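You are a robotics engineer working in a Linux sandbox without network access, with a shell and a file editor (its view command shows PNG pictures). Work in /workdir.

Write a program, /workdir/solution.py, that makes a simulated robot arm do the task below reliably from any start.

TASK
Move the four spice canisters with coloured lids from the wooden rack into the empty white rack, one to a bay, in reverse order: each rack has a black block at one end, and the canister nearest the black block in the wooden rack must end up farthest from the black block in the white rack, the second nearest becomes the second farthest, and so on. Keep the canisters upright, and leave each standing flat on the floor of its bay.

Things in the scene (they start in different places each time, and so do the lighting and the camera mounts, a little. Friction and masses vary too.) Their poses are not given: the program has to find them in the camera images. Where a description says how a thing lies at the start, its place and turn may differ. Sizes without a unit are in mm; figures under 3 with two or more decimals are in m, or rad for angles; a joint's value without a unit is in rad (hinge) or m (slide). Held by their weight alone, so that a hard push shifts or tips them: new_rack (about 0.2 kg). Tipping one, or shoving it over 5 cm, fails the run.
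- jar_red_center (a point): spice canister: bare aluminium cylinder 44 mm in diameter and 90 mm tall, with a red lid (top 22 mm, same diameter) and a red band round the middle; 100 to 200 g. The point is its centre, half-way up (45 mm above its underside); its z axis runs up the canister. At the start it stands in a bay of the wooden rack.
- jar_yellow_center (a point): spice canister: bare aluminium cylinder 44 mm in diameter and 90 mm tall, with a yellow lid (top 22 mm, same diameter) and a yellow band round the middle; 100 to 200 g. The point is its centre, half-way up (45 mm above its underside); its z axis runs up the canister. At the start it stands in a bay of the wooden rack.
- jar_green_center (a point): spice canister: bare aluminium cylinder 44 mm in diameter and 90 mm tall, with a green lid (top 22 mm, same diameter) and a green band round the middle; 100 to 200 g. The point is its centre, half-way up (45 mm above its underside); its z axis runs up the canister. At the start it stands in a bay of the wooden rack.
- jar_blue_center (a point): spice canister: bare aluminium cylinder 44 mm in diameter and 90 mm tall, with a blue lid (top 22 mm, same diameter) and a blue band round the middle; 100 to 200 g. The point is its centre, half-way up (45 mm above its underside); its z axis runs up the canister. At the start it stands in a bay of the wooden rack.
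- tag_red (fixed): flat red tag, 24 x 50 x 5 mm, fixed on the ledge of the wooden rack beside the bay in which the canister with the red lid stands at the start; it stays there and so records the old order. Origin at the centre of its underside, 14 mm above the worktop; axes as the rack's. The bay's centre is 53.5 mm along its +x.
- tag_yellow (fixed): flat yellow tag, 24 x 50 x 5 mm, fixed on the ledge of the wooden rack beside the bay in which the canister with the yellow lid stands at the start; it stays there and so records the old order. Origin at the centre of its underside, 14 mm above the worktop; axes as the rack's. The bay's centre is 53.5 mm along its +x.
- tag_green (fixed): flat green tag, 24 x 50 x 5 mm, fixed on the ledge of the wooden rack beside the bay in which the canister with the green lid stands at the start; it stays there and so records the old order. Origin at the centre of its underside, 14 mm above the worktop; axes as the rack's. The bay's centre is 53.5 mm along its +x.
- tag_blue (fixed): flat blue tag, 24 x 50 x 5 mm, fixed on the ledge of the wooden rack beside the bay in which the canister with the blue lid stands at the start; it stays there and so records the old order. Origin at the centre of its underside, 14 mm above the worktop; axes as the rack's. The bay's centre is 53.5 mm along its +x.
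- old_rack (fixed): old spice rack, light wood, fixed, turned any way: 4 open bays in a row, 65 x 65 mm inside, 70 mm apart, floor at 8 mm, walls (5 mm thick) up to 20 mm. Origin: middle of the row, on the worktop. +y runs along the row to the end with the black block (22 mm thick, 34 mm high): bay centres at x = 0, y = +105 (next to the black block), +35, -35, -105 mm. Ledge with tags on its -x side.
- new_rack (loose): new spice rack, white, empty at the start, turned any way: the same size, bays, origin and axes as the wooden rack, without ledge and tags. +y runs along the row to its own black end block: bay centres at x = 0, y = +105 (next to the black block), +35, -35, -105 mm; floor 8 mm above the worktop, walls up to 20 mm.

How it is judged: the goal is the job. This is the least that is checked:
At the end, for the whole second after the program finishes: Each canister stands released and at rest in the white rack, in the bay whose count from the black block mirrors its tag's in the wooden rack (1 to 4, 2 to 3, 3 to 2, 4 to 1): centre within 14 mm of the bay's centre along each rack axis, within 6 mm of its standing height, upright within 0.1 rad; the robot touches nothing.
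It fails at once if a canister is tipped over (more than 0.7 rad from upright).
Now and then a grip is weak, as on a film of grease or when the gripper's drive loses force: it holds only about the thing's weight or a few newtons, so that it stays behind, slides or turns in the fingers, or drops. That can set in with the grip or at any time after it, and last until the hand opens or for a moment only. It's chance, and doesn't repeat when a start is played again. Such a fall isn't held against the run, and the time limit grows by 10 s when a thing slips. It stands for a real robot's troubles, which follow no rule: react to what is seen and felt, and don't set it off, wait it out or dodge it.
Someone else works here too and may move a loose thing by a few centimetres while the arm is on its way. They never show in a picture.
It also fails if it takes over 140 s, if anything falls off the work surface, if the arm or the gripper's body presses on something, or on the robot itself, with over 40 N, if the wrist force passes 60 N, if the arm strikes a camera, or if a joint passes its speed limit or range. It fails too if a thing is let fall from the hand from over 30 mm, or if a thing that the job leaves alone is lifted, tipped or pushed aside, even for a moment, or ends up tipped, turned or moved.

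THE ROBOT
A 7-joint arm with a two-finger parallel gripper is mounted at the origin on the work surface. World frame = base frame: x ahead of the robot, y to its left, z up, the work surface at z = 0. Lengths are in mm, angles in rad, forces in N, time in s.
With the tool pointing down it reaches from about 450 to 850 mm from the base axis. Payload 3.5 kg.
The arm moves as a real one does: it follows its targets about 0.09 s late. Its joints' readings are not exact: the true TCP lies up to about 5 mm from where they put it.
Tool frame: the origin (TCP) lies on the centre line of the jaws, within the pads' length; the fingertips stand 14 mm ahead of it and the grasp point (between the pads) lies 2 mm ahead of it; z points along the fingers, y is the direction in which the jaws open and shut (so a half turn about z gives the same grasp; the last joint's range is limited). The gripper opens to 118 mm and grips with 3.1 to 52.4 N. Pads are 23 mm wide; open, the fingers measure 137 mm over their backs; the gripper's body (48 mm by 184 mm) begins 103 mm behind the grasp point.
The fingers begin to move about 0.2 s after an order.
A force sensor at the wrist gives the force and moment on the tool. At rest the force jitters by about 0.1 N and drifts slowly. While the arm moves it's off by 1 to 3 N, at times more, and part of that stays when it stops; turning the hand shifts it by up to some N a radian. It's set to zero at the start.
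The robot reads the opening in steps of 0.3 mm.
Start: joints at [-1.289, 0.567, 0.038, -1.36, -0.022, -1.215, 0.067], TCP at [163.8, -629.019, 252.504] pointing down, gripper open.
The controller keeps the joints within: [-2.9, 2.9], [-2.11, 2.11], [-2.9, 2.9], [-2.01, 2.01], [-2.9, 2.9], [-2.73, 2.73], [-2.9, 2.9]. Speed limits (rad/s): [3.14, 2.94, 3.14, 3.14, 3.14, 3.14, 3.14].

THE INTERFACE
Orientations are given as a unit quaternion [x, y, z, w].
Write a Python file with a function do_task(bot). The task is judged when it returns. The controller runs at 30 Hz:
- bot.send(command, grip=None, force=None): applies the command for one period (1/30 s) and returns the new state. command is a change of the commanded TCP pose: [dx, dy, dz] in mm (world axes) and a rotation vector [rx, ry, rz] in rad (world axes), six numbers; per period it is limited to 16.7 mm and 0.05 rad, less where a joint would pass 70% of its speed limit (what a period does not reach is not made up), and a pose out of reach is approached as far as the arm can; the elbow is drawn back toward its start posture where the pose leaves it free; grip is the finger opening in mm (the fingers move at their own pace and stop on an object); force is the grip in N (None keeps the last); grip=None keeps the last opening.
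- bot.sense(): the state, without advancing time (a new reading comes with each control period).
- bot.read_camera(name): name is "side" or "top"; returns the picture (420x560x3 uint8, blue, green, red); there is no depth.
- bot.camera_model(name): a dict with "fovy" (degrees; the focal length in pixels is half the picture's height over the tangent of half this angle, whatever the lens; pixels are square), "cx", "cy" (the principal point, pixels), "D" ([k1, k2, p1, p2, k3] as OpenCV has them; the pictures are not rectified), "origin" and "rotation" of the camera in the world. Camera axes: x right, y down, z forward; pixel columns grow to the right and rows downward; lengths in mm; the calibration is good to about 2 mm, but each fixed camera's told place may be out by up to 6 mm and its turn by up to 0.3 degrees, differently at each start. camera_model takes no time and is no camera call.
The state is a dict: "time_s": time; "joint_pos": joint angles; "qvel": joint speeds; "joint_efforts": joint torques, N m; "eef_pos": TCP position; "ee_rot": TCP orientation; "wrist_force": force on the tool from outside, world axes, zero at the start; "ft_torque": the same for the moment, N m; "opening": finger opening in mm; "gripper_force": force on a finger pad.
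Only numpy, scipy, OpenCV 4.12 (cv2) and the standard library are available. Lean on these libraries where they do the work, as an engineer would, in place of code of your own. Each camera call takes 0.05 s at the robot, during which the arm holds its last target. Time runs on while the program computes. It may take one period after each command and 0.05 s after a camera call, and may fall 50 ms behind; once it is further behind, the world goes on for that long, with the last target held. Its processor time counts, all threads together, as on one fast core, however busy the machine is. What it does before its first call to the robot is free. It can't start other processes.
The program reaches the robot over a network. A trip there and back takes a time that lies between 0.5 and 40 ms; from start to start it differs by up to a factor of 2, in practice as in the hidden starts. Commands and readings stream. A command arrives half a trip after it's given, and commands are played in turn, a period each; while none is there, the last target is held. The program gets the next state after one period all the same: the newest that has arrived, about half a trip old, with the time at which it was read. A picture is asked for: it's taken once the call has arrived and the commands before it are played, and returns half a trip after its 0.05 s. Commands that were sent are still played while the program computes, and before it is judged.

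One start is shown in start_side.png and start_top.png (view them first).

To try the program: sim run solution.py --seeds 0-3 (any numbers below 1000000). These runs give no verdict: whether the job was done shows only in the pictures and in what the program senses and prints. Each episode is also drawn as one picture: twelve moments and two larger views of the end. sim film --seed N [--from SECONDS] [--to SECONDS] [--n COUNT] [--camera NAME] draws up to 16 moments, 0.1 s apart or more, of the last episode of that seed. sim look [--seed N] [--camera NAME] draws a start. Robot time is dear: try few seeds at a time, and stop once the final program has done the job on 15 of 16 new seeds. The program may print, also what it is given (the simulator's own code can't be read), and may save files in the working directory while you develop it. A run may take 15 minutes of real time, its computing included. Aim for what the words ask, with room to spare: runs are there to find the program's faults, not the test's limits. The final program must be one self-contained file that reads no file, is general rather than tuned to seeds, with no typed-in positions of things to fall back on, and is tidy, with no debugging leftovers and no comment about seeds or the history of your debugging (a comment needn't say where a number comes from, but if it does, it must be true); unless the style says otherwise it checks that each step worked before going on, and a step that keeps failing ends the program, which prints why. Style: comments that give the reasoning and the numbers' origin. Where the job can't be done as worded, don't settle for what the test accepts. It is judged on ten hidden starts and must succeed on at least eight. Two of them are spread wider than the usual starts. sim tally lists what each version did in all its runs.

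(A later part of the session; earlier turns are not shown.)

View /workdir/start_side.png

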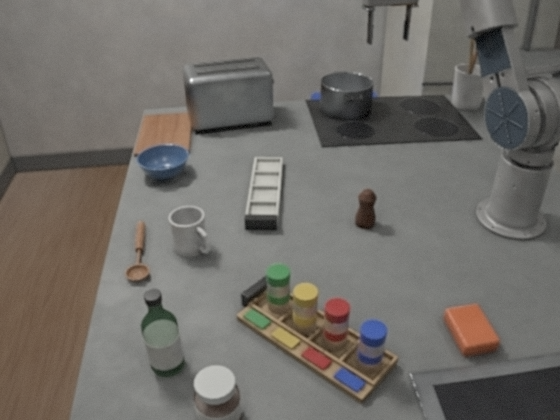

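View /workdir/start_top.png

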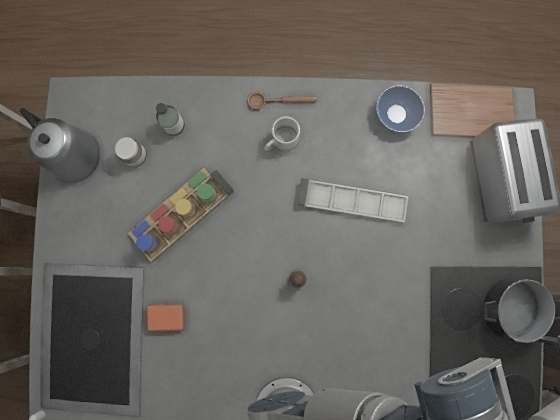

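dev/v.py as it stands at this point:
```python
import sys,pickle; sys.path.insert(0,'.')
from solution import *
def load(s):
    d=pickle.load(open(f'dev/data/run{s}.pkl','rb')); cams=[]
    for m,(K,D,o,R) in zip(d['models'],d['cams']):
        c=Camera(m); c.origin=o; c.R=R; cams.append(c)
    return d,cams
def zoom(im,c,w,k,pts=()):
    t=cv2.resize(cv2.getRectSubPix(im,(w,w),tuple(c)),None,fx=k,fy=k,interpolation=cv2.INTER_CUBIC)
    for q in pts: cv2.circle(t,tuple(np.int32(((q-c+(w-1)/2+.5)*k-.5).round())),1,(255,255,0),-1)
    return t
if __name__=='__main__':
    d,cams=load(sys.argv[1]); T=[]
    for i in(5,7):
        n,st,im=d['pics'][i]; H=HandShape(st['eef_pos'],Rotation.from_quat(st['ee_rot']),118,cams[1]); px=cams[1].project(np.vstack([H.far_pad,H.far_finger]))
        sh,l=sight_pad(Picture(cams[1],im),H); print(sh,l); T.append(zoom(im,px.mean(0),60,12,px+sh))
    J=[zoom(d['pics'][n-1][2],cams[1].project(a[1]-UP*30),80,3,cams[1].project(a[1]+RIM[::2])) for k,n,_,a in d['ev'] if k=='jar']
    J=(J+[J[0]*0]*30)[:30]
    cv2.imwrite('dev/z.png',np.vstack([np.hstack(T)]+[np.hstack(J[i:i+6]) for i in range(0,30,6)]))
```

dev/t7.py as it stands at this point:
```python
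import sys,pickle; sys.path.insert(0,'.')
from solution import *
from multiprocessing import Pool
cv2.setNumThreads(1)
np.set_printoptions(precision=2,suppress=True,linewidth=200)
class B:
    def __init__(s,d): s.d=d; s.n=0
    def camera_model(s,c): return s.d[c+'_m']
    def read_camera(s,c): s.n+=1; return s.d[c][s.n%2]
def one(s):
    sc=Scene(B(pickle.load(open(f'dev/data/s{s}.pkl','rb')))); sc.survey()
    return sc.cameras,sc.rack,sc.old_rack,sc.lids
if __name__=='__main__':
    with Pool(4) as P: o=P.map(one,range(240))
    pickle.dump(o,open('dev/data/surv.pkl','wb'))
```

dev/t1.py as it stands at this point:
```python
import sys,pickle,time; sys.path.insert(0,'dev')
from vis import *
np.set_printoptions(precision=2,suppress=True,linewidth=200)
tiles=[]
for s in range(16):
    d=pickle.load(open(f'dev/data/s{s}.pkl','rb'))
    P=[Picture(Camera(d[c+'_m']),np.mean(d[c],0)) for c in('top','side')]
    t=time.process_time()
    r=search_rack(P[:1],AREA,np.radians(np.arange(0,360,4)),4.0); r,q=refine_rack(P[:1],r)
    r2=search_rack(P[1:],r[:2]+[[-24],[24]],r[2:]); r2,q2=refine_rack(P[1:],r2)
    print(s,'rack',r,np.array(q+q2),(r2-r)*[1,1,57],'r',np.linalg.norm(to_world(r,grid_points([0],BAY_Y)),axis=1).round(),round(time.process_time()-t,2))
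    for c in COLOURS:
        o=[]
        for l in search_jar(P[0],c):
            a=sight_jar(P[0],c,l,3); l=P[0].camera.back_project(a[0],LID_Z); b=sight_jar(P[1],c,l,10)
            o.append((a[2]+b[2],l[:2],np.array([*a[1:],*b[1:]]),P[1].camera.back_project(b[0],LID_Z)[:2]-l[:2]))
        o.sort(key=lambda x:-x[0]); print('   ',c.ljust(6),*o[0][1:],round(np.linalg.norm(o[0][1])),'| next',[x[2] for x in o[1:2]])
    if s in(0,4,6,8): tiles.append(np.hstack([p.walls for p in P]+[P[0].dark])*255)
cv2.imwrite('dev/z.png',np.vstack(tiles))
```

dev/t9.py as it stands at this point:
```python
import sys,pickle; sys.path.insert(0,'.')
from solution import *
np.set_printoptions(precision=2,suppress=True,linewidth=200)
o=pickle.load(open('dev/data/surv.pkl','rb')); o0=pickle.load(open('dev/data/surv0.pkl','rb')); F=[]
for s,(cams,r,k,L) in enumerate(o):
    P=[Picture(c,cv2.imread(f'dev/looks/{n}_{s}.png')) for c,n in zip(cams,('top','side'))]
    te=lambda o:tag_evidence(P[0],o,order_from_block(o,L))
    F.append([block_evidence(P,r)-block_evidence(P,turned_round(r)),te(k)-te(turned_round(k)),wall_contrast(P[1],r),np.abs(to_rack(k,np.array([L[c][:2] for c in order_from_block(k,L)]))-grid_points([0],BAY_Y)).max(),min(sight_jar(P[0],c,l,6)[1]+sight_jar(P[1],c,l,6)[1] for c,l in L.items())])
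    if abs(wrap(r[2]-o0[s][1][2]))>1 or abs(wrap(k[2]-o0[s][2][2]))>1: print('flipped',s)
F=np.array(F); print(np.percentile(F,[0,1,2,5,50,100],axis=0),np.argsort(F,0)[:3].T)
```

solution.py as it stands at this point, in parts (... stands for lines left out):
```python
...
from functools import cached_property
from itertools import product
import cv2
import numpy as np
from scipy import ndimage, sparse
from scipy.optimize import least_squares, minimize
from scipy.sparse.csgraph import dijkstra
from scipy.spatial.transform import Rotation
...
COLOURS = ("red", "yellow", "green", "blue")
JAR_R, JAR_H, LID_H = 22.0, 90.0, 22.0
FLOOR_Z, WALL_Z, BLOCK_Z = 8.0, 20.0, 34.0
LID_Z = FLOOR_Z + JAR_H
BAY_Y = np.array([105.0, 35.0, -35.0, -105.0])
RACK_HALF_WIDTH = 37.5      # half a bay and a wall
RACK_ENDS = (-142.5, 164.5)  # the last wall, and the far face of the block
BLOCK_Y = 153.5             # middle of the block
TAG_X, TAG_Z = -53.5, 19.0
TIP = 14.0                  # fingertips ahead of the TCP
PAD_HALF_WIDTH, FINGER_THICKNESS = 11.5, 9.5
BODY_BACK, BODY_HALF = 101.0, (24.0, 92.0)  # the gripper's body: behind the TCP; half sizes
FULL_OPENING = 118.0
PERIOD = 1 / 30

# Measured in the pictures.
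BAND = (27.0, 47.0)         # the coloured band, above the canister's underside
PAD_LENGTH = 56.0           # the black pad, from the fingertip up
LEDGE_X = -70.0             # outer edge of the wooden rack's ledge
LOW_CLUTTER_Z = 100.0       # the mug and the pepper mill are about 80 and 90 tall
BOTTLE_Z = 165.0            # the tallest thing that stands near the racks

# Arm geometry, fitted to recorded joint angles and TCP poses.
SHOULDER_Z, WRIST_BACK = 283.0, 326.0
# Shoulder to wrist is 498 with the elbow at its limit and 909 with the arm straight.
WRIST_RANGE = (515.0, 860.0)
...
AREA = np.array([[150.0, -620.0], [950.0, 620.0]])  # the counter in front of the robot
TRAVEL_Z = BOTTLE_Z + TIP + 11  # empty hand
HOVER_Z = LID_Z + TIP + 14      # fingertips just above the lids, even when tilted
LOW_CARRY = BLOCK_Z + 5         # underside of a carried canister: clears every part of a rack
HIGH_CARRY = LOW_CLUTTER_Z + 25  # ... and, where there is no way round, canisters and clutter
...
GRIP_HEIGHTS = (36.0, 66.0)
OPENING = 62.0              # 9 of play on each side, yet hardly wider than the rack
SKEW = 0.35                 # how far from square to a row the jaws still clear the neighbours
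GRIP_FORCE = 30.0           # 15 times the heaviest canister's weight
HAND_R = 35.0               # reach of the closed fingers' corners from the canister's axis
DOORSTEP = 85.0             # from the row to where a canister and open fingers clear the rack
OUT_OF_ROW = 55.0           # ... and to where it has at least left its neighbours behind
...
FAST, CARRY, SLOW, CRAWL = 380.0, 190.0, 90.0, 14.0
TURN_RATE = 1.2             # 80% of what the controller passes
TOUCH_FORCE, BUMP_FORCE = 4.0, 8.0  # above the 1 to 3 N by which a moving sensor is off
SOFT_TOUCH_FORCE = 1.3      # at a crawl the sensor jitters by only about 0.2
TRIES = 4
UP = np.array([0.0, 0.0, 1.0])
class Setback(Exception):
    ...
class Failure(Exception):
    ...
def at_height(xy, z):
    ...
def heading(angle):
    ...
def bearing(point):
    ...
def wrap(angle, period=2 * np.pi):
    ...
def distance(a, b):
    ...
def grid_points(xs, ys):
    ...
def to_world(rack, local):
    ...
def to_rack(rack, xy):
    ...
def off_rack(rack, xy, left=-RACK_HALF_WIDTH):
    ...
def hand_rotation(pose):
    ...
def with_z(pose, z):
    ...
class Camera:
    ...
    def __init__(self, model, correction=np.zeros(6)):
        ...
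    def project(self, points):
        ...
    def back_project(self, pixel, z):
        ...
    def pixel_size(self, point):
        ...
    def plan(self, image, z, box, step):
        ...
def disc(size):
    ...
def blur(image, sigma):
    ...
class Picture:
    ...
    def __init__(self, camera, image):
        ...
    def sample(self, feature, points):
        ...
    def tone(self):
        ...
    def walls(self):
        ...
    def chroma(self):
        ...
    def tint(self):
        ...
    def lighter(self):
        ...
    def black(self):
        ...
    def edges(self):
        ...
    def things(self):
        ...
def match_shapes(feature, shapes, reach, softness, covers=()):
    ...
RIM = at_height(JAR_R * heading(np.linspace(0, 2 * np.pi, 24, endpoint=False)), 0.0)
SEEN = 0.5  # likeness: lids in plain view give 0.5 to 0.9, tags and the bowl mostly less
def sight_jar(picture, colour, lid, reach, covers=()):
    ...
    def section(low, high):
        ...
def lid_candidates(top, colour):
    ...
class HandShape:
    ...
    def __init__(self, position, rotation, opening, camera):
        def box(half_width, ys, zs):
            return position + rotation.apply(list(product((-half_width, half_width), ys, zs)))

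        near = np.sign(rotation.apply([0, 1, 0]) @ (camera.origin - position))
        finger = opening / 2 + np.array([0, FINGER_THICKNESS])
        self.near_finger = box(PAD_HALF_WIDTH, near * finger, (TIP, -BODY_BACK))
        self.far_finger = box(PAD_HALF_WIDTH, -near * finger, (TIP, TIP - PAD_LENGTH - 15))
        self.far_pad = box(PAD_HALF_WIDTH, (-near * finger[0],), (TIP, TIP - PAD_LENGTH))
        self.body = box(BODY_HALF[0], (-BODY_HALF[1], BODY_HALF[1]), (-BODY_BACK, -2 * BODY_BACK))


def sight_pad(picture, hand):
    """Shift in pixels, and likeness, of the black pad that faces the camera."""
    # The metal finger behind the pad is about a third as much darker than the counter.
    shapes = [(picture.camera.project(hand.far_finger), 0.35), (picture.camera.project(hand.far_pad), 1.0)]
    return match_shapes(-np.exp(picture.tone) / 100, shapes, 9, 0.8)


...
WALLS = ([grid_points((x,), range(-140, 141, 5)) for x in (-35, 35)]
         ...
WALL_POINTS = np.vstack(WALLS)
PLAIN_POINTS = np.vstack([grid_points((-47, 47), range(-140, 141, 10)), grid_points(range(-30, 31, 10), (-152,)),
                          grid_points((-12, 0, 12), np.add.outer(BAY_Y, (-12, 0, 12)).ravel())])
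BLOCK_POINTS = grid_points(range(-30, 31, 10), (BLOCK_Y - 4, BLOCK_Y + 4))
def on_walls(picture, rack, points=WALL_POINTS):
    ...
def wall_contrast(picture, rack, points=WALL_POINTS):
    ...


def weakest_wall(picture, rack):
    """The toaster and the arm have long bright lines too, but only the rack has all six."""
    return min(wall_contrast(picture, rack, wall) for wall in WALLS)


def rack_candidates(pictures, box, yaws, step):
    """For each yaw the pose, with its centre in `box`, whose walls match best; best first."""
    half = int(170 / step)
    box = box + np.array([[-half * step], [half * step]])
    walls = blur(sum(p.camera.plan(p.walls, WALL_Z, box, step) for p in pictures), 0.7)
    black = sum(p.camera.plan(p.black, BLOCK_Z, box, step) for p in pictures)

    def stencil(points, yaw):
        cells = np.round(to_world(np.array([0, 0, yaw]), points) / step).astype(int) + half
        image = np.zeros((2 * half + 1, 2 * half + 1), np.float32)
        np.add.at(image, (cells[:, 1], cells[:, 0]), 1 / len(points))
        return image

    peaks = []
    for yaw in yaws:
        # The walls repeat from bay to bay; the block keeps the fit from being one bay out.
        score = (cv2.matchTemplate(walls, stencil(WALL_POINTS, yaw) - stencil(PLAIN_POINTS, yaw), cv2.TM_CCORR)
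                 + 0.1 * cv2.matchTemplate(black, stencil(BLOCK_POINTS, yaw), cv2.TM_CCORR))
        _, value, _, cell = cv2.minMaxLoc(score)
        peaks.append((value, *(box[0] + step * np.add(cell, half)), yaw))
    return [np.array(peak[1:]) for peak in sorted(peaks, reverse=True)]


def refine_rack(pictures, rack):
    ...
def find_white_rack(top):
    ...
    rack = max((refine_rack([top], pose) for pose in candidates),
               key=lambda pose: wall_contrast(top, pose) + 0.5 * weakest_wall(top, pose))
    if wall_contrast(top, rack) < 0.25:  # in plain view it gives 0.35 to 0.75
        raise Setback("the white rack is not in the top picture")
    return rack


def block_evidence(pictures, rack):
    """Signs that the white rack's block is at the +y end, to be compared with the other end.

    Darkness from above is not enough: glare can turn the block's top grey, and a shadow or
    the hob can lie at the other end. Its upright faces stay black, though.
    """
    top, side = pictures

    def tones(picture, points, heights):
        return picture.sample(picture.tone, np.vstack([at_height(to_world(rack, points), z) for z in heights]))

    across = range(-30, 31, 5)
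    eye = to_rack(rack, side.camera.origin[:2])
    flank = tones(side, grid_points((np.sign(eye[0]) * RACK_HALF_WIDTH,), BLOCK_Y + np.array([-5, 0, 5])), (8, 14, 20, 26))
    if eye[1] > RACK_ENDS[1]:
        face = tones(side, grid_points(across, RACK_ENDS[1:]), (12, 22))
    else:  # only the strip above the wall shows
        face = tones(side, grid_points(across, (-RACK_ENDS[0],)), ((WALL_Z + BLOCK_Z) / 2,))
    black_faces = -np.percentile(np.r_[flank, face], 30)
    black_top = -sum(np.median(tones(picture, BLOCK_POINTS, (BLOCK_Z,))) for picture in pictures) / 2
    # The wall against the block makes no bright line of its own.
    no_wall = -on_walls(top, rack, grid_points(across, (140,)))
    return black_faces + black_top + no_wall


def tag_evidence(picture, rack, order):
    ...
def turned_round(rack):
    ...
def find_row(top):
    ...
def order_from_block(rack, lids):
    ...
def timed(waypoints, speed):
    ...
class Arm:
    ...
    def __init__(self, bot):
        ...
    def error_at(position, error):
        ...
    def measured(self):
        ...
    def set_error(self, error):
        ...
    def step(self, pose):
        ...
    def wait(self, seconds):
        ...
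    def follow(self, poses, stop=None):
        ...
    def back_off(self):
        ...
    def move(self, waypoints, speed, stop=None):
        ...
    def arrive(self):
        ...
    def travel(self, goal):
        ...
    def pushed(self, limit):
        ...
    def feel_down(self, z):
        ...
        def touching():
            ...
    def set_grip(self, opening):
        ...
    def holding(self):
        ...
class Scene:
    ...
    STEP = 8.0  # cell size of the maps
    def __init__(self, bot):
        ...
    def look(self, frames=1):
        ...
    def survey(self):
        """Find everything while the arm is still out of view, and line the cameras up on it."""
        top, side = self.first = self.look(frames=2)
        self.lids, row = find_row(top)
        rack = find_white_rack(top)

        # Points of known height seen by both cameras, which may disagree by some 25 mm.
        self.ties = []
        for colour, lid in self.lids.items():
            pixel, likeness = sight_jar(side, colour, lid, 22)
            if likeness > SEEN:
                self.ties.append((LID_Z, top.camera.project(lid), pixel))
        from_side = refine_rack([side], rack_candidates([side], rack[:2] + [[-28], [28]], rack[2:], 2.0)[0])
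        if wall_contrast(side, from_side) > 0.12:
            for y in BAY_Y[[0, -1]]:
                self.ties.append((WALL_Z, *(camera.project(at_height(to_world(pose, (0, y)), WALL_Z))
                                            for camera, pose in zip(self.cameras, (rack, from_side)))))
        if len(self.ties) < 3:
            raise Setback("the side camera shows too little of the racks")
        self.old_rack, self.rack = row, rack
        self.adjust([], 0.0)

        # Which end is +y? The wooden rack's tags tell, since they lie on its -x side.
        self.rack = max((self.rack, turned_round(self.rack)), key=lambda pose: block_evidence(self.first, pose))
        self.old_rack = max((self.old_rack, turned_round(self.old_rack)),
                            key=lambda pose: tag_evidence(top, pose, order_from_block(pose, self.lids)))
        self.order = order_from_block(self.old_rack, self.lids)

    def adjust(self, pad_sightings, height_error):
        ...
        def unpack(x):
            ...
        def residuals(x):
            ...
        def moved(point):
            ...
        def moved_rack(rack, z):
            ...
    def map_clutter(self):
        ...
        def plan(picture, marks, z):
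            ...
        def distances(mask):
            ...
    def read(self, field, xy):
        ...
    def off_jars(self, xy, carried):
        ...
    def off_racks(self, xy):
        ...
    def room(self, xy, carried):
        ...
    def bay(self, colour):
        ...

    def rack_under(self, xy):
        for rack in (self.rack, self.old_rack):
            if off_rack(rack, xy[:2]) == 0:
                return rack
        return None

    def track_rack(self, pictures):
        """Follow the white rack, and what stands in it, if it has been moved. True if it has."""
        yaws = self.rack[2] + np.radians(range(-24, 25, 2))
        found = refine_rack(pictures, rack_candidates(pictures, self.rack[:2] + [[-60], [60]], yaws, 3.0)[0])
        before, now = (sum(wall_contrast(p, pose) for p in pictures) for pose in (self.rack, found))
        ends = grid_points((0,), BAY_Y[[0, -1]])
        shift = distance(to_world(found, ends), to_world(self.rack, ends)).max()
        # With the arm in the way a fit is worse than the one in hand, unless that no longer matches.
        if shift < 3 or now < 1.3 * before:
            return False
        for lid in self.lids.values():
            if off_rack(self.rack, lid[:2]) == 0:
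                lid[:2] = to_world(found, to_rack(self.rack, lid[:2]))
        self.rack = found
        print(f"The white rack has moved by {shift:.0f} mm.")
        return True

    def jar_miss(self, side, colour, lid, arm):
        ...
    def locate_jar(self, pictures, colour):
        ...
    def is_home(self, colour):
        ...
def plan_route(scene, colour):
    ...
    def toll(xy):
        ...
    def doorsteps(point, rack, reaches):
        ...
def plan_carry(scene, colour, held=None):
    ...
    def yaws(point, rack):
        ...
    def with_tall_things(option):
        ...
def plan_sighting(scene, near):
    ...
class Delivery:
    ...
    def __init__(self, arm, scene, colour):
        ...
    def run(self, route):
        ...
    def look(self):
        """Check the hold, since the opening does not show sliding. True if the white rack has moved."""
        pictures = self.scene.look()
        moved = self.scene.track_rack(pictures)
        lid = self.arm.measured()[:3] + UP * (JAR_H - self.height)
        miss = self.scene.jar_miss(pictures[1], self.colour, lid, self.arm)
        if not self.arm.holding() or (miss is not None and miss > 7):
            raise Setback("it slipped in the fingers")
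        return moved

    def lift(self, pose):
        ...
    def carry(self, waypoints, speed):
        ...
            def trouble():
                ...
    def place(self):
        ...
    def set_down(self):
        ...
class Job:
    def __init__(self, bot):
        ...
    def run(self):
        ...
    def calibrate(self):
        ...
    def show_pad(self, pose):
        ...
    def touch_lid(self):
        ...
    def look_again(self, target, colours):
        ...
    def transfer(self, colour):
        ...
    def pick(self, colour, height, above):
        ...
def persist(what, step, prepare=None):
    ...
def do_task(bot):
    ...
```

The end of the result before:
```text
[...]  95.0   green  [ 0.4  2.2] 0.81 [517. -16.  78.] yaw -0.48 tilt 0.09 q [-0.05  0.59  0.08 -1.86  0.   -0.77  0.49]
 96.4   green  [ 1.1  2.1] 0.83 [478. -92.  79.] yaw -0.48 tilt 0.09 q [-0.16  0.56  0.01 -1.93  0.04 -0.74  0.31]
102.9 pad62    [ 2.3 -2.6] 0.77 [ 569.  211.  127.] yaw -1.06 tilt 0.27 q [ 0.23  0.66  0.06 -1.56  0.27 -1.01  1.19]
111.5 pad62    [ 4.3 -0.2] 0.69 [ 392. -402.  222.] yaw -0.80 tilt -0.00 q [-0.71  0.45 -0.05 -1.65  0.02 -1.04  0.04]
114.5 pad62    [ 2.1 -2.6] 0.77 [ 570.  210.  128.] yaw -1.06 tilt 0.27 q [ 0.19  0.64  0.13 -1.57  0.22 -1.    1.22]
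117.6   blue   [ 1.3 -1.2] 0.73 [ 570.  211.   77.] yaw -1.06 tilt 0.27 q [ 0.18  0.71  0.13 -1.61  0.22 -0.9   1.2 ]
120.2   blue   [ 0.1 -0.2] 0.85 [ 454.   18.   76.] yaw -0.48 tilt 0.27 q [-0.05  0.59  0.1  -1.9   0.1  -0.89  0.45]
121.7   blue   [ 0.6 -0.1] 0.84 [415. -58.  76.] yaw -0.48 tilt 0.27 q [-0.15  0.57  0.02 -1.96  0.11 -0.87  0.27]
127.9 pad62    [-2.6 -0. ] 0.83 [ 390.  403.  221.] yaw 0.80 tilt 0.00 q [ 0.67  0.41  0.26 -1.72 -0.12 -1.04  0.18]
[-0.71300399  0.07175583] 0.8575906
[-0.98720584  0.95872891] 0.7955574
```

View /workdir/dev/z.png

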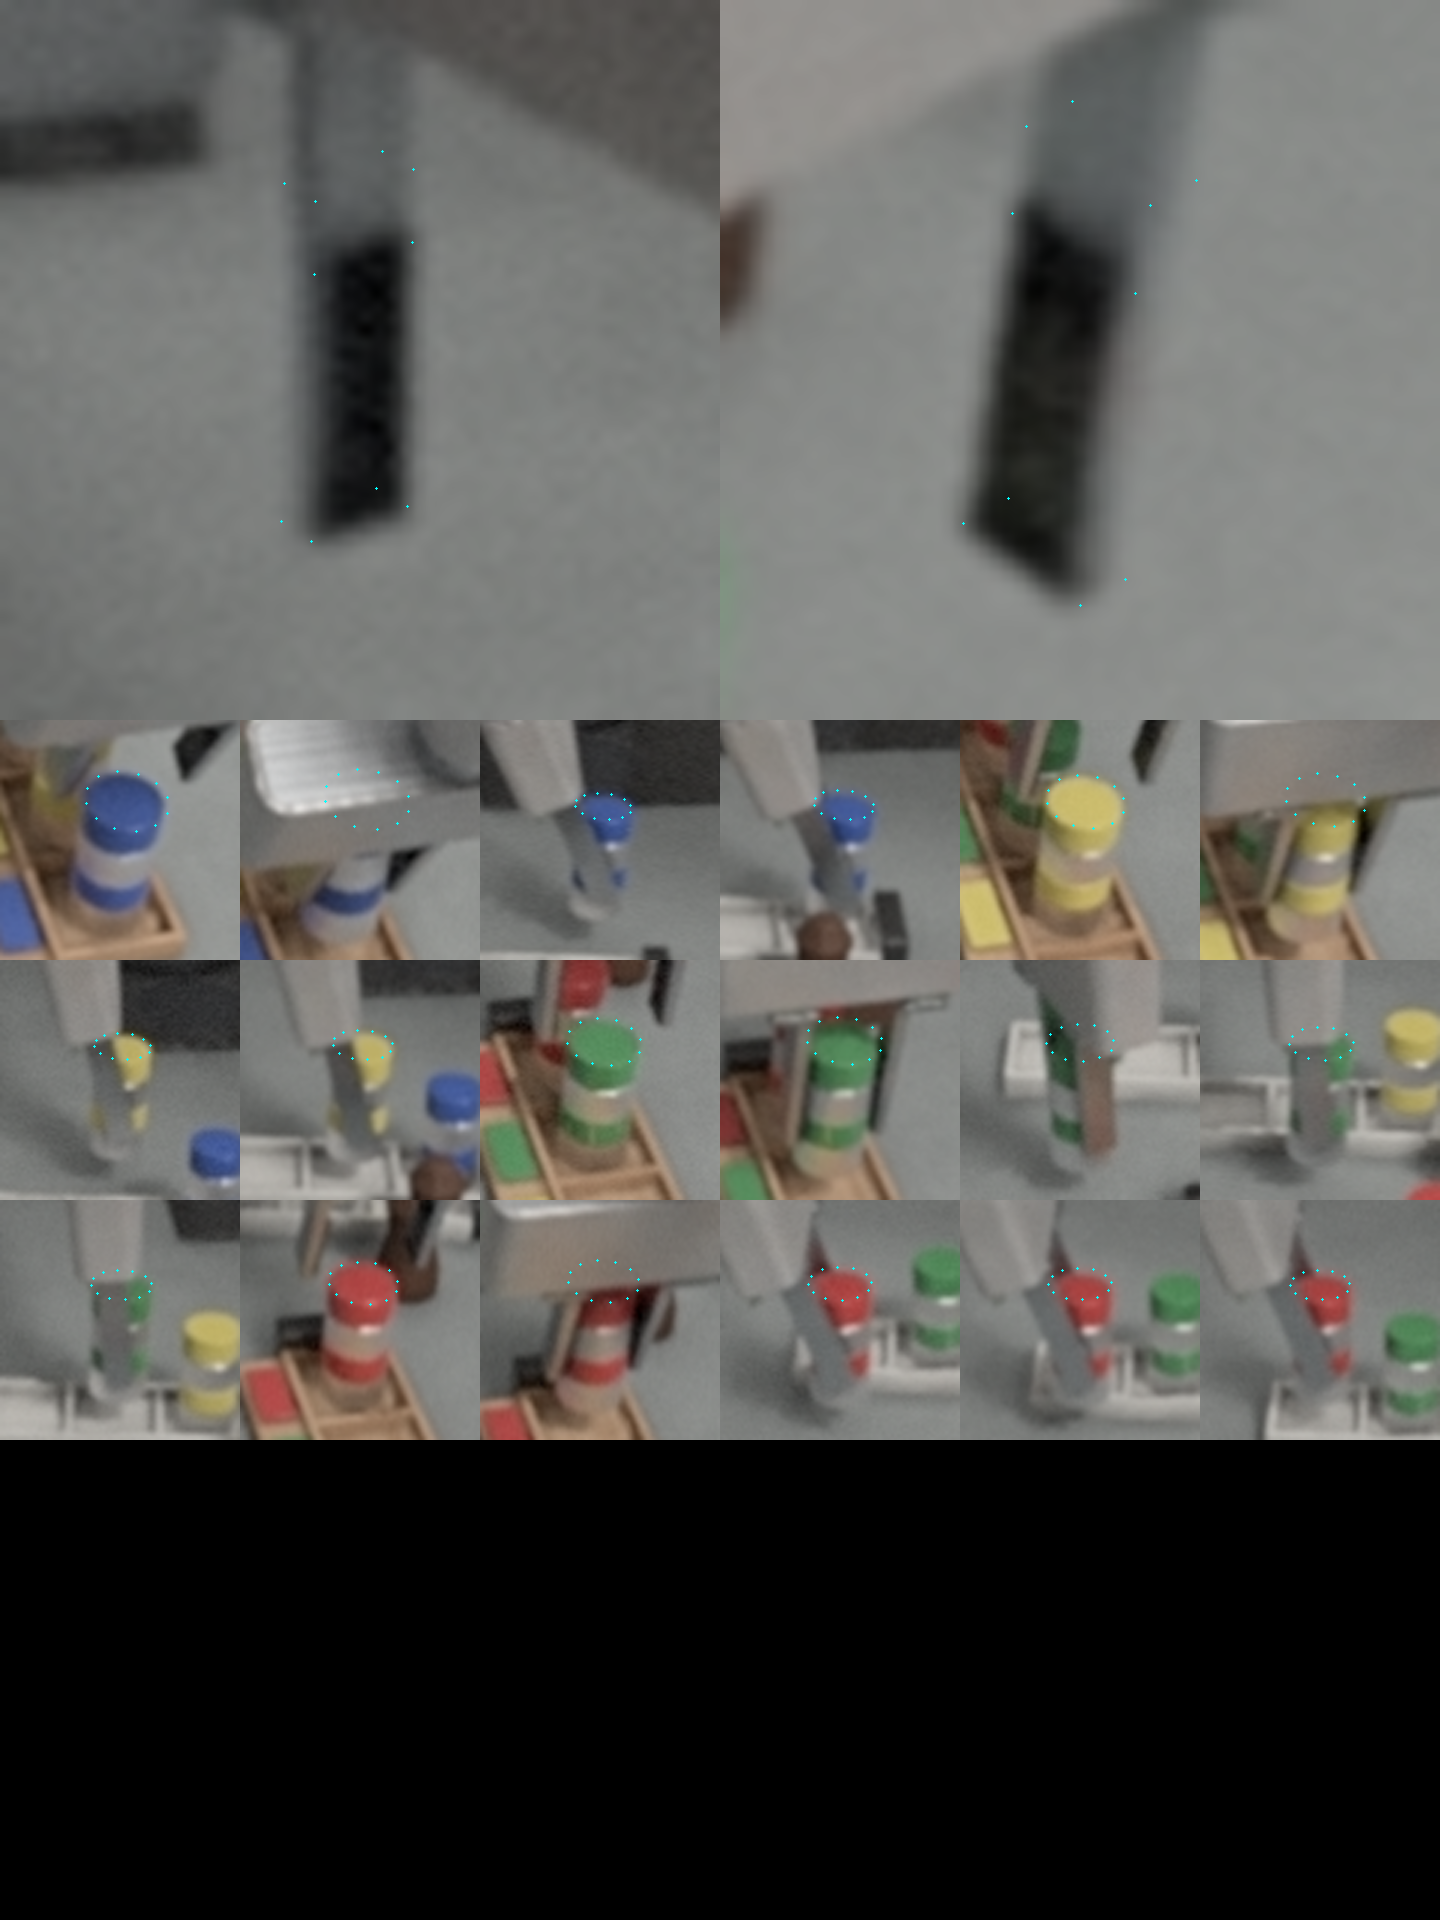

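```bash
cd /workdir; cat > dev/fitpad.py <<'E'
import sys; sys.path.insert(0,'dev')
from v import *
import solution as S_, copy
np.set_printoptions(precision=1,suppress=True,linewidth=200,sign=' ')
class B:
    def __init__(s,d): s.d=d; s.i=0
    def camera_model(s,c): return s.d['models'][c=='side']
    def read_camera(s,c): s.i+=1; return s.d['pics'][s.i-1][2]
Z={'0':-1.59,'1':-1.43,'2':-1.61,'4':-1.68}
R=[]
for s in sys.argv[1:]:
    d,_=load(s); sc=Scene(B(d)); sc.survey(); L=d['log']; ev=[]
    for i in range(1,len(L)):
        if L[i][2]==0 and L[i-1][2]==62: g=L[i+12][0]
        if L[i][2]==62 and L[i-1][2]==0 and 40<L[i][0]['opening']<48: ev.append((g,L[i+6][0]))
    top=Picture(sc.cameras[0],d['pics'][-2][2]); J=[]
    for g,r in ev:
        c=min(COLOURS,key=lambda c:distance(sc.lids[c],g['eef_pos']))
        if distance(sc.lids[c],g['eef_pos'])<12 and distance(g['eef_pos'],r['eef_pos'])>50 and not(s=='4' and c=='red'):
            J.append((c,g,r,sight_jar(top,c,at_height(r['eef_pos'][:2],LID_Z),12)[0]))
    R.append((s,d,sc,J))
def ev(out,dz,ln,tipth,val,show=False):
    E=[]
    for s,d,sc0,J in R:
        sc=copy.copy(sc0); sc.first=[copy.copy(p) for p in sc0.first]; sg=[]
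        for i in(5,7):
            n,st,im=d['pics'][i]; p=Picture(sc.cameras[1],im); rot=Rotation.from_quat(st['ee_rot']); pos=st['eef_pos']
            near=np.sign(rot.apply([0,1,0])@(p.camera.origin-pos)); P=lambda yz:pos+rot.apply([(x,-near*(59+y),z) for x in(-11.5,11.5) for y,z in yz])
            pad=P([(out,TIP+dz),(out,TIP+dz-ln)]); fin=P([(out,TIP+dz),(out+tipth,TIP+dz),(out,TIP-75),(9.5,TIP-75)])
            sh,l=match_shapes(-np.exp(p.tone)/100,[(p.camera.project(fin),val),(p.camera.project(pad),1.)],9,.8); sg.append((pad[0],p.camera.project(pad[0])+sh))
        err=sc.adjust(sg,Z.get(s,-1.6))
        for c,g,r,px in J:
            tp=lambda st:st['eef_pos']+Arm.error_at(st['eef_pos'],err); hd=lambda st:heading(Rotation.from_quat(st['ee_rot']).as_euler('ZYX')[0])
            dx=(sc.lids[c]-tp(g))[:2]@hd(g)
            E.append((sc.cameras[0].back_project(px,LID_Z)-tp(r))[:2]-dx*hd(r))
        if show: print(s,err,*E[-len(J):])
    E=np.array(E); print((out,dz,ln,tipth,val),'mean',E.mean(0),'rms %.2f'%np.sqrt((E**2).mean()),'max',np.abs(E).max(0),'%.2f'%l)
ev(0,0,56,9.5,.35,True)
for out in(0,1,2,3,4):
  for dz in(0,-1,1): ev(out,dz,60,4,.3)
ev(2,0,60,4,.3,True)
E
python3 dev/fitpad.py 0 1 2 4
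```

```text
0 [ 1.2 -0.9 -1.6] [-2.7  4.3] [-2.4  3.5] [-2.4  3.1] [-4.4  3.6]
1 [ 0.5 -2.3 -1.4] [-3.   0.6] [-4.4 -1.3] [-4.1 -1.1] [-4.3 -0.3]
2 [ 1.9 -3.3 -1.6] [ 3.8  3.2] [ 1.2  7.4] [ 2.8  3. ] [ 3.2  2.4]
4 [-0.6 -3.  -1.7] [-0.6  3.1] [ 0.7  2.8] [ 1.4  3.3]
(0, 0, 56, 9.5, 0.35) mean [-1.   2.5] rms 3.18 max [ 4.4  7.4] 0.83
(0, 0, 60, 4, 0.3) mean [-1.   1.9] rms 2.67 max [ 4.1  5.9] 0.88
(0, -1, 60, 4, 0.3) mean [-1.   1.2] rms 2.07 max [ 3.7  4. ] 0.87
(0, 1, 60, 4, 0.3) mean [-1.1  2.7] rms 3.37 max [ 4.7  8. ] 0.87
(1, 0, 60, 4, 0.3) mean [-1.   1.7] rms 2.31 max [ 3.7  4.4] 0.86
(1, -1, 60, 4, 0.3) mean [-1.1  0.8] rms 1.74 max [ 3.2  2.9] 0.86
(1, 1, 60, 4, 0.3) mean [-1.   2.5] rms 3.05 max [ 4.4  8. ] 0.85
(2, 0, 60, 4, 0.3) mean [-0.8  1.3] rms 1.86 max [ 3.1  3.4] 0.88
(2, -1, 60, 4, 0.3) mean [-0.8  0.6] rms 1.40 max [ 2.9  2.7] 0.88
(2, 1, 60, 4, 0.3) mean [-0.9  2.1] rms 2.55 max [ 4.1  5.8] 0.88
(3, 0, 60, 4, 0.3) mean [-0.9  1. ] rms 1.58 max [ 2.9  3.3] 0.88
(3, -1, 60, 4, 0.3) mean [-0.8  0.2] rms 1.33 max [ 3.6  2.6] 0.88
(3, 1, 60, 4, 0.3) mean [-1.   1.8] rms 2.19 max [ 3.9  3.7] 0.88
(4, 0, 60, 4, 0.3) mean [-0.8  0.6] rms 1.43 max [ 2.5  3.8] 0.86
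(4, -1, 60, 4, 0.3) mean [-0.8 -0.4] rms 1.62 max [ 4.4  3.6] 0.87
(4, 1, 60, 4, 0.3) mean [-0.9  1.2] rms 1.75 max [ 3.3  3.6] 0.86
0 [ 1.  -2.3 -1.6] [-1.8  2.1] [-1.4  1.3] [-1.2  0.8] [-3.1  1.4]
1 [ 0.2 -2.  -1.4] [-1.2  0.5] [-2.6 -1.4] [-2.2 -1.2] [-2.4 -0.4]
2 [ 2.  -1.5 -1.6] [ 2.   3.1] [ 0.8  3.4] [ 1.3  2.8] [ 1.8  2.1]
4 [-0.7 -2.6 -1.7] [-1.8  1.8] [-0.6  1.6] [ 0.1  2.1]
(2, 0, 60, 4, 0.3) mean [-0.8  1.3] rms 1.86 max [ 3.1  3.4] 0.88
```

```bash
cd /workdir; python3 - <<'E'
s=open('solution.py').read()
def rep(a,b):
    global s
    assert s.count(a)==1,a
    s=s.replace(a,b)
rep("PAD_LENGTH = 56.0           # the black pad, from the fingertip up\n","""PAD_LENGTH = 60.0           # of the black pad on each finger
# The pad appears this much outside the stated opening and behind the fingertip: the values
# that best predicted where canisters came to stand.
PAD_OUT, PAD_BACK = 3.0, 1.0
""")
i=s.index("        def box(half_width"); j=s.index("def sight_pad")
s=s[:i]+'''        def prism(half_width, profile):
            return position + rotation.apply([(x, near * y, z) for x in (-half_width, half_width) for y, z in profile])

        near = np.sign(rotation.apply([0, 1, 0]) @ (camera.origin - position))
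        inner, outer = opening / 2, opening / 2 + FINGER_THICKNESS
        pad, tip = inner + PAD_OUT, TIP - PAD_BACK
        self.body = prism(BODY_HALF[0], list(product((-BODY_HALF[1], BODY_HALF[1]), (-BODY_BACK, -2 * BODY_BACK))))
        self.near_finger = prism(PAD_HALF_WIDTH, list(product((inner, outer), (TIP, -BODY_BACK))))
        self.far_pad = prism(PAD_HALF_WIDTH, [(-pad, tip), (-pad, tip - PAD_LENGTH)])
        # Up to a little above the pad; it tapers to about 4 at the tip.
        self.far_finger = prism(PAD_HALF_WIDTH, [(-pad, tip), (-pad - 4, tip), (-pad, TIP - 75), (-outer, TIP - 75)])


'''+s[j:]
rep("far_finger), 0.35)","far_finger), 0.3)")
open('solution.py','w').write(s)
E
cat > dev/trk.py <<'E'
import sys; sys.path.insert(0,'dev')
from v import *
import solution, io, contextlib
from multiprocessing import Pool
cv2.setNumThreads(1)
np.set_printoptions(precision=2,suppress=True,linewidth=200)
ends=grid_points((0,),BAY_Y[[0,-1]])
def one(s):
    d,cams=load(s); rng=np.random.default_rng(0); out=[]
    for k,n,_,a in d['ev']:
        if k!='rack': continue
        P=[Picture(c,d['pics'][n-2+i][2]) for i,c in enumerate(cams)]; true=a[0]
        for j in range(4):
            m=0 if j==0 else rng.uniform(8,45); ang=true[2]+np.pi/2*rng.choice([1,3]) if j==1 else rng.uniform(0,7)
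            sc=Scene.__new__(Scene); sc.lids={}; sc.rack=true+np.r_[m*heading(ang),rng.uniform(-.2,.2)*(j==3)]
            with contextlib.redirect_stdout(io.StringIO()): mv=sc.track_rack(P)
            e=distance(to_world(sc.rack,ends),to_world(true,ends)).max()
            out.append((int(s),d['pics'][n-1][1]['time_s'],j,m,mv,e,*[wall_contrast(p,true) for p in P]))
    return out
with Pool(4) as p: O=np.array(sum(p.map(one,sys.argv[1:]),[]))
for j in range(4): print(j,(O[:,2]==j).sum(),np.percentile(O[O[:,2]==j,5],[50,90,97,100]))
print(O[O[:,5]>4])
E
python3 dev/trk.py 0 1 2 4
```

```text
0 62 [0. 0. 0. 0.]
1 62 [ 0.6   1.67 23.76 42.45]
2 62 [ 0.62  0.91  1.76 10.64]
3 62 [ 0.58  1.05  1.73 10.8 ]
[[ 1.   20.06  1.   31.95  0.   31.95  0.48  0.18]
 [ 1.   35.59  1.   13.56  0.   13.56  0.36  0.27]
 [ 1.   35.59  2.   37.46  1.   10.64  0.36  0.27]
 [ 1.   35.59  3.   22.97  1.   10.8   0.36  0.27]
 [ 1.   65.12  1.   42.45  0.   42.45  0.19  0.44]
 [ 1.   74.56  1.   12.61  0.   12.61  0.61  0.42]
 [ 2.   65.12  1.   21.67  0.   21.67  0.63  0.06]
 [ 2.   68.98  1.   22.09  0.   22.09  0.36  0.24]]
```

```bash
cd /workdir; cat > dev/trv.py <<'E'
import sys; sys.path.insert(0,'dev')
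from v import *
rows=[]
for arg in sys.argv[1:]:
    s,t=arg.split(':'); d,cams=load(s)
    k,n,_,a=min((e for e in d['ev'] if e[0]=='rack'),key=lambda e:abs(d['pics'][e[1]-1][1]['time_s']-float(t)))
    row=[]
    for i,c in enumerate(cams):
        p=Picture(c,d['pics'][n-2+i][2]); ctr=c.project(at_height(a[0][:2],20)); pts=c.project(at_height(to_world(a[0],WALL_POINTS[::3]),20))
        row+=[zoom(p.image.astype('u1'),ctr,160,3,pts),zoom(np.dstack([p.walls*255,p.walls*255,np.maximum(p.walls,p.black*.5)*255]).astype('u1'),ctr,160,3)]
    rows.append(np.hstack(row))
cv2.imwrite('dev/z.png',np.vstack(rows))
E
python3 dev/trv.py 1:35.59 2:65.12 2:68.98 0:67.1
```

View /workdir/dev/z.png

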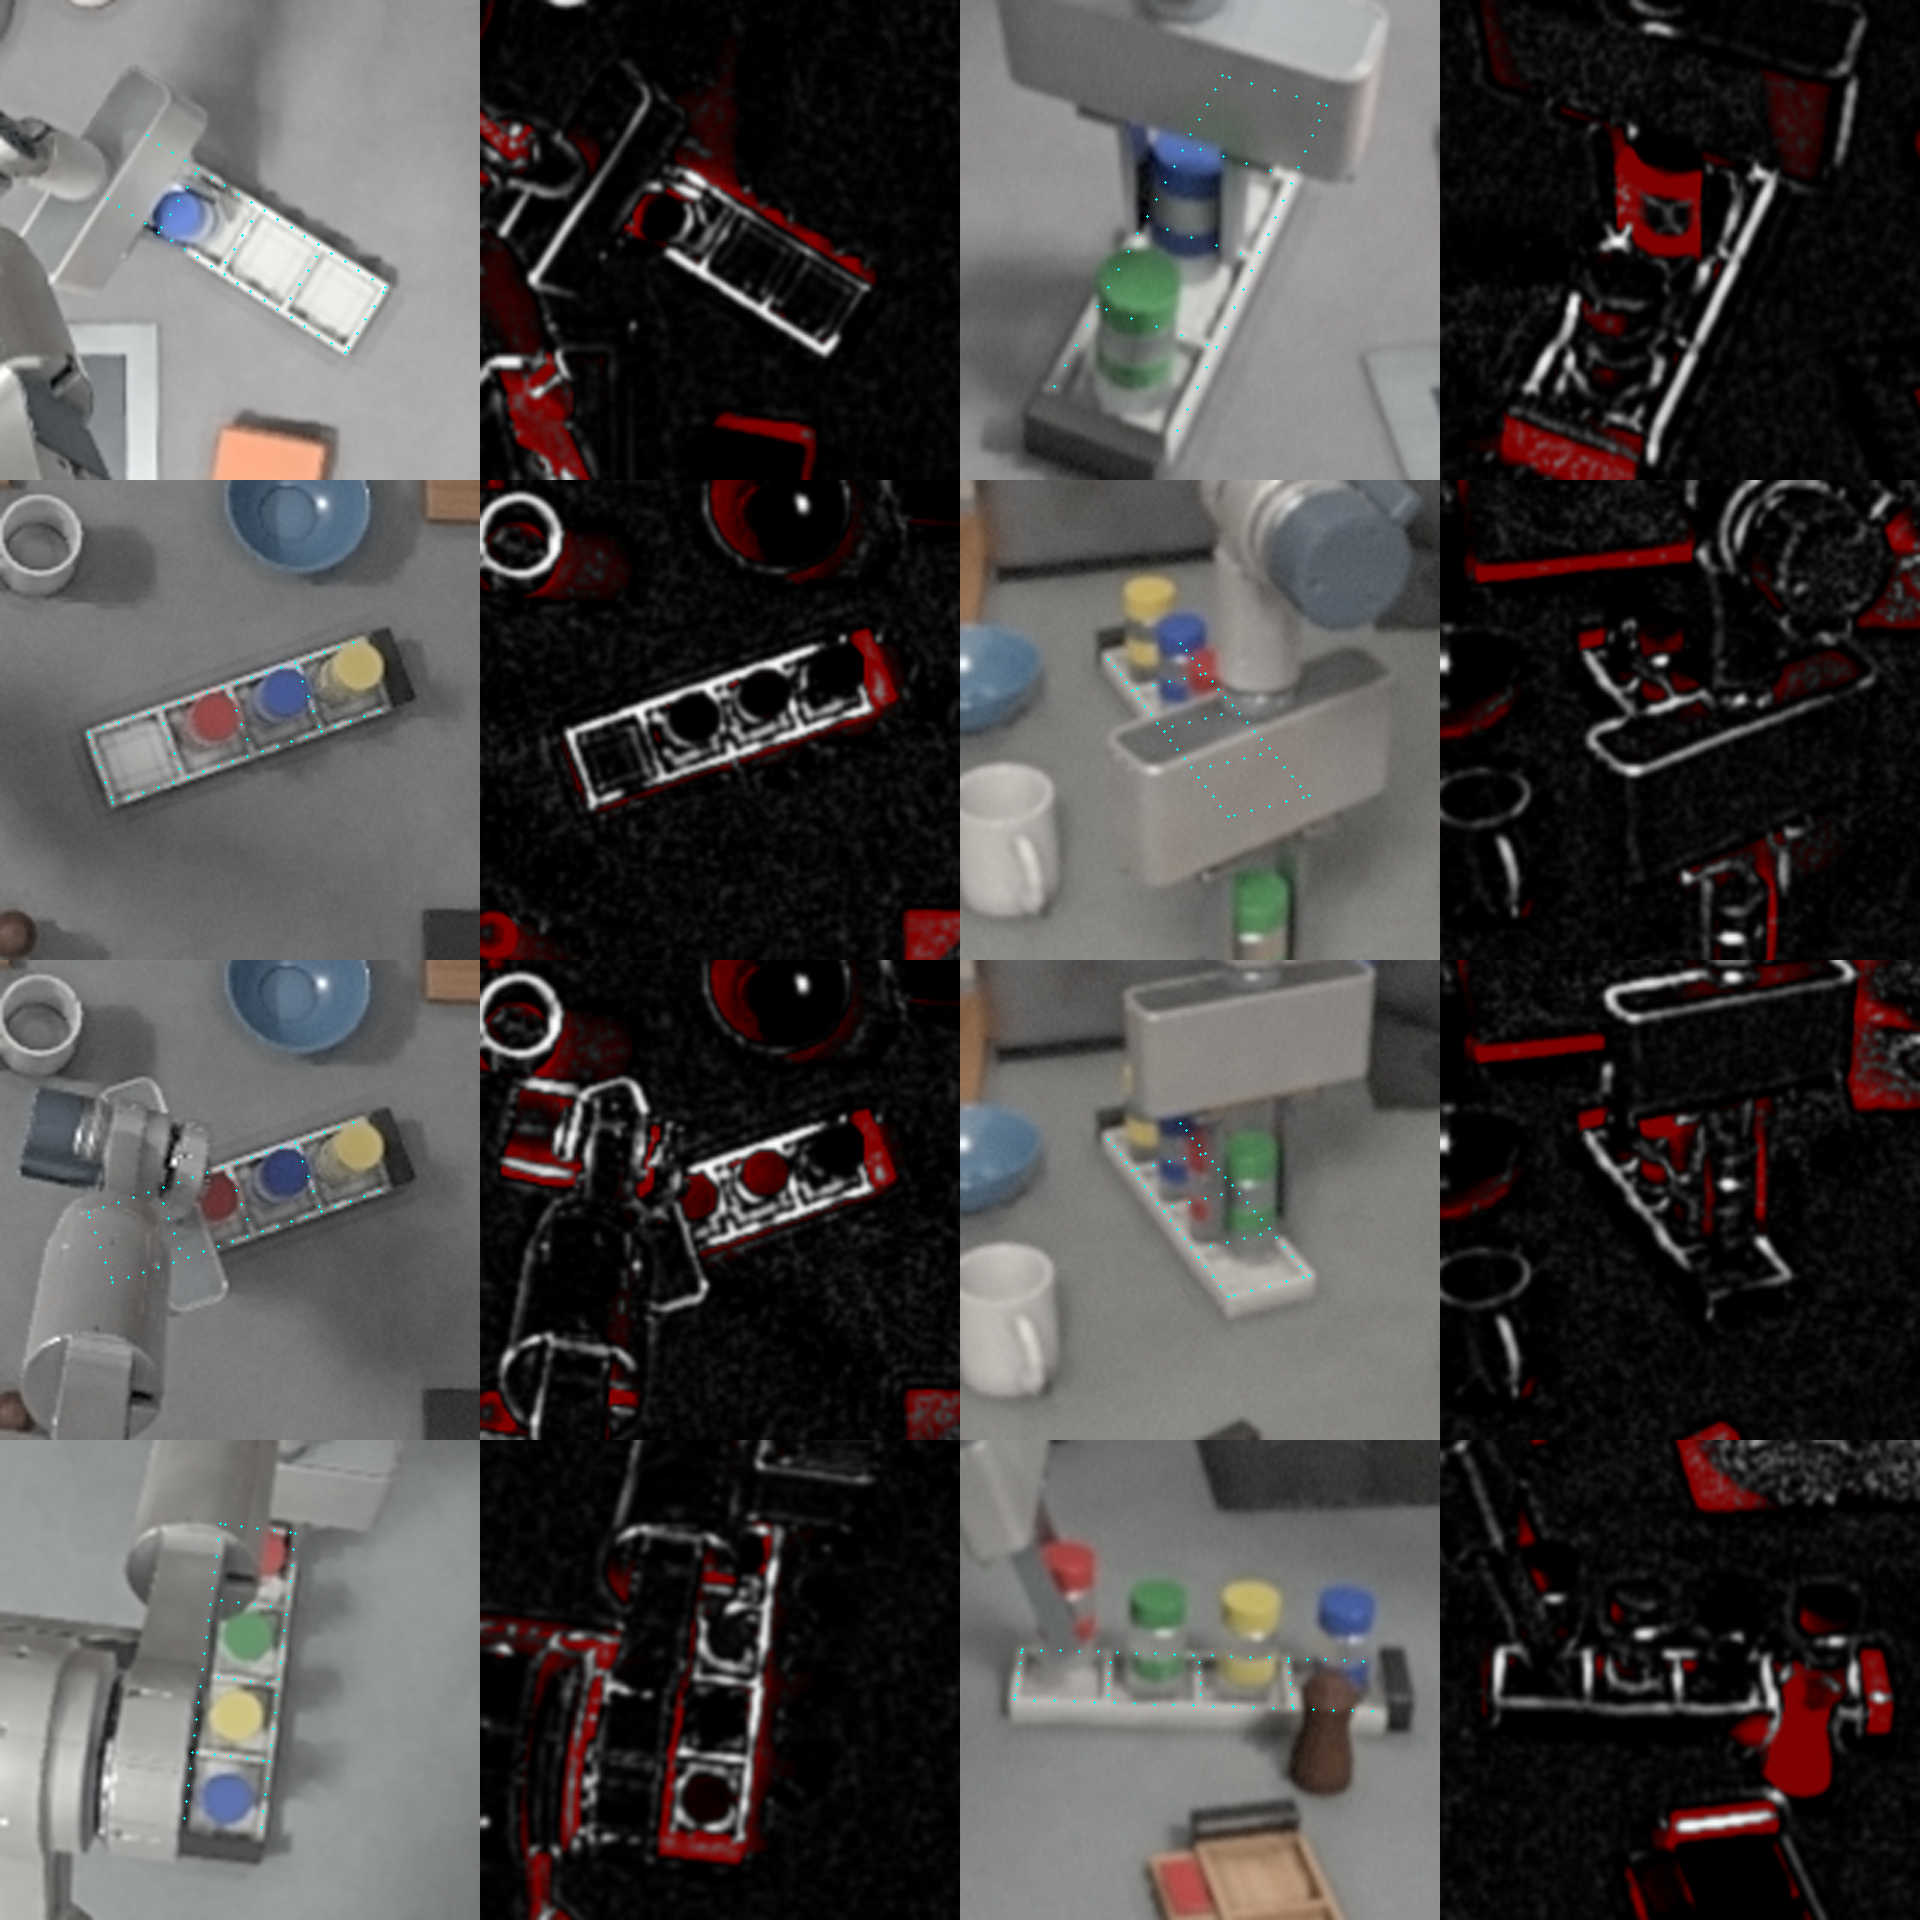

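```bash
cd /workdir; python3 - <<'E'
s=open('solution.py').read()
def rep(a,b):
    global s
    assert s.count(a)==1,a
    s=s.replace(a,b)
def between(a,b,new):
    global s
    i=s.index(a); j=s.index(b,i); s=s[:i]+new+s[j:]
between("def rack_candidates","def block_evidence",'''class RackModel:
    """What the white rack should look like, as weighted points on the pictures' feature maps.

    The long walls say nothing about the place along the row. That rests on the short cross
    walls, which therefore get extra weight, on the block, and on the lids already in the
    rack (`lids`: colour to place in the rack's frame).
    """

    def __init__(self, pictures, lids=()):
        def layer(feature, z, *parts):
            weights = np.concatenate([np.full(len(points), weight / len(points)) for points, weight in parts])
            return [feature(p) for p in pictures], z, np.vstack([points for points, _ in parts]), weights

        self.pictures = pictures
        self.layers = [
            layer(lambda p: p.walls, WALL_Z, (np.vstack(WALLS[:2]), 0.55), (np.vstack(WALLS[2:]), 0.45), (PLAIN_POINTS, -1)),
            layer(lambda p: p.black, BLOCK_Z, (BLOCK_POINTS, 0.1))]
        for colour in lids:
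            inside, outside = (lids[colour] + scale * RIM[:, :2] for scale in (0.8, 1.2))
            self.layers.append(layer(lambda p: np.tanh(p.chroma[colour] / 0.4), LID_Z, (inside, 0.2), (outside, -0.2)))

    def score(self, rack, layers=slice(None)):
        return sum(picture.sample(feature, at_height(to_world(rack, points), z)) @ weights
                   for features, z, points, weights in self.layers[layers]
                   for picture, feature in zip(self.pictures, features))

    def candidates(self, box, yaws, step):
        """For each yaw the best pose with its centre in `box`; best first."""
        half = int(170 / step)
        box = box + np.array([[-half * step], [half * step]])
        plans = [blur(sum(picture.camera.plan(feature, z, box, step) for picture, feature in zip(self.pictures, features)), 0.6)
                 for features, z, _, _ in self.layers]
        peaks = []
        for yaw in yaws:
            score = 0
            for plan, (_, _, points, weights) in zip(plans, self.layers):
                cells = np.round(to_world(np.array([0, 0, yaw]), points) / step).astype(int) + half
                stencil = np.zeros((2 * half + 1, 2 * half + 1), np.float32)
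                np.add.at(stencil, (cells[:, 1], cells[:, 0]), weights)
                score = score + cv2.matchTemplate(plan, stencil, cv2.TM_CCORR)
            _, value, _, cell = cv2.minMaxLoc(score)
            peaks.append((value, *(box[0] + step * np.add(cell, half)), yaw))
        return [np.array(peak[1:]) for peak in sorted(peaks, reverse=True)]

    def refine(self, rack):
        """The sub-pixel pose, from the walls alone, which are the sharpest feature."""
        scale = np.array([1, 1, 100.0])  # yaw as mm at the end bays
        options = {"initial_simplex": rack * scale + 2 * np.eye(4, 3), "xatol": 0.2, "fatol": 1e-3}
        return minimize(lambda pose: -self.score(pose / scale, slice(1)), rack * scale,
                        method="Nelder-Mead", options=options).x / scale

    def near(self, rack, reach, turns):
        box = rack[:2] + [[-reach], [reach]]
        return self.refine(self.candidates(box, rack[2] + np.radians(turns), 3.0)[0])


def find_white_rack(top):
    """The white rack's pose, anywhere on the counter."""
    model = RackModel([top])
    rack = max(map(model.refine, model.candidates(AREA, np.radians(range(0, 360, 2)), 3.0)[:10]),
               key=lambda pose: wall_contrast(top, pose) + 0.5 * weakest_wall(top, pose))
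    if wall_contrast(top, rack) < 0.25:  # in plain view it gives 0.35 to 0.75
        raise Setback("the white rack is not in the top picture")
    return rack


''')
rep("refine_rack([side], rack_candidates([side], rack[:2] + [[-28], [28]], rack[2:], 2.0)[0])","RackModel([side]).near(rack, 28, [0])")
between("        yaws = self.rack[2]","        self.rack = found",'''        inside = {colour: to_rack(self.rack, lid[:2]) for colour, lid in self.lids.items()
                  if off_rack(self.rack, lid[:2]) == 0 and colour != carried}
        model = RackModel(pictures, inside)
        found = model.near(self.rack, 60, range(-24, 25, 2))
        ends = grid_points((0,), BAY_Y[[0, -1]])
        shift = distance(to_world(found, ends), to_world(self.rack, ends)).max()
        # With the arm in the way a new fit is less sure than the old one: it has to be clearly better.
        if shift < 3 or model.score(found) < model.score(self.rack) + 0.07:
            return False
        for colour, place in inside.items():
            self.lids[colour][:2] = to_world(found, place)
''')
rep("def track_rack(self, pictures):","def track_rack(self, pictures, carried=None):")
rep("moved = self.scene.track_rack(pictures)","moved = self.scene.track_rack(pictures, self.colour)")
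open('solution.py','w').write(s)
t=open('dev/trk.py').read()
t=t.replace("sc.lids={}; sc.rack=true+np.r_[m*heading(ang),rng.uniform(-.2,.2)*(j==3)]","sc.rack=true+np.r_[m*heading(ang),rng.uniform(-.2,.2)*(j==3)]; sc.lids={c:at_height(to_world(sc.rack,l),98) for c,l in ins.items()}")
t=t.replace("        for j in range(4):","""        ins={}
        for c in COLOURS:
            for y in BAY_Y:
                if sight_jar(fin,c,at_height(to_world(true,[0,y]),98),8)[1]>.6 and any(L[i][2]==62 and L[i-1][2]==0 and distance(L[i][0]['eef_pos'],to_world(true,[0,y]))<15 for i in range(1,nl)) and L[nl-1][2] is not None: ins[c]=np.array([0,y])
        if s=='4' and d['pics'][n-1][1]['time_s']<57: ins={}
        for j in range(4):""").replace("for k,n,_,a in d['ev']","for k,n,nl,a in d['ev']").replace("out=[]","out=[]; L=d['log']; fin=Picture(cams[0],d['pics'][-2][2])")
open('dev/trk.py','w').write(t)
t=open('dev/t9.py').read().replace("surv0","surv1"); open('dev/t9.py','w').write(t.replace("if abs(wrap(r[2]-o0[s][1][2]))>1","if distance(r,o0[s][1])>3 or abs(wrap(r[2]-o0[s][1][2]))>.03"))
E
python3 dev/trk.py 0 1 2 4; cp dev/data/surv.pkl dev/data/surv1.pkl; python3 dev/t7.py; python3 dev/t9.py
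```

```text
0 62 [0. 0. 0. 0.]
1 62 [0.61 1.12 1.62 1.71]
2 62 [0.6  1.01 1.48 1.98]
3 62 [0.61 1.   1.65 1.88]
[]
flipped 10
flipped 52
flipped 60
flipped 65
flipped 98
flipped 170
flipped 181
flipped 186
flipped 201
flipped 220
[[ 0.36  0.21  0.15  0.97  0.7 ]
 [ 0.51  0.26  0.19  1.01  1.11]
 [ 0.64  0.3   0.2   1.34  1.13]
 [ 0.81  0.31  0.22  1.79  1.23]
 [ 1.64  0.41  0.39  3.5   1.42]
 [ 2.79  0.54  0.61 14.58  1.67]] [[161 154 139]
 [139  25  98]
 [ 10 138 218]
 [220 162 138]
 [139  73 230]]
```

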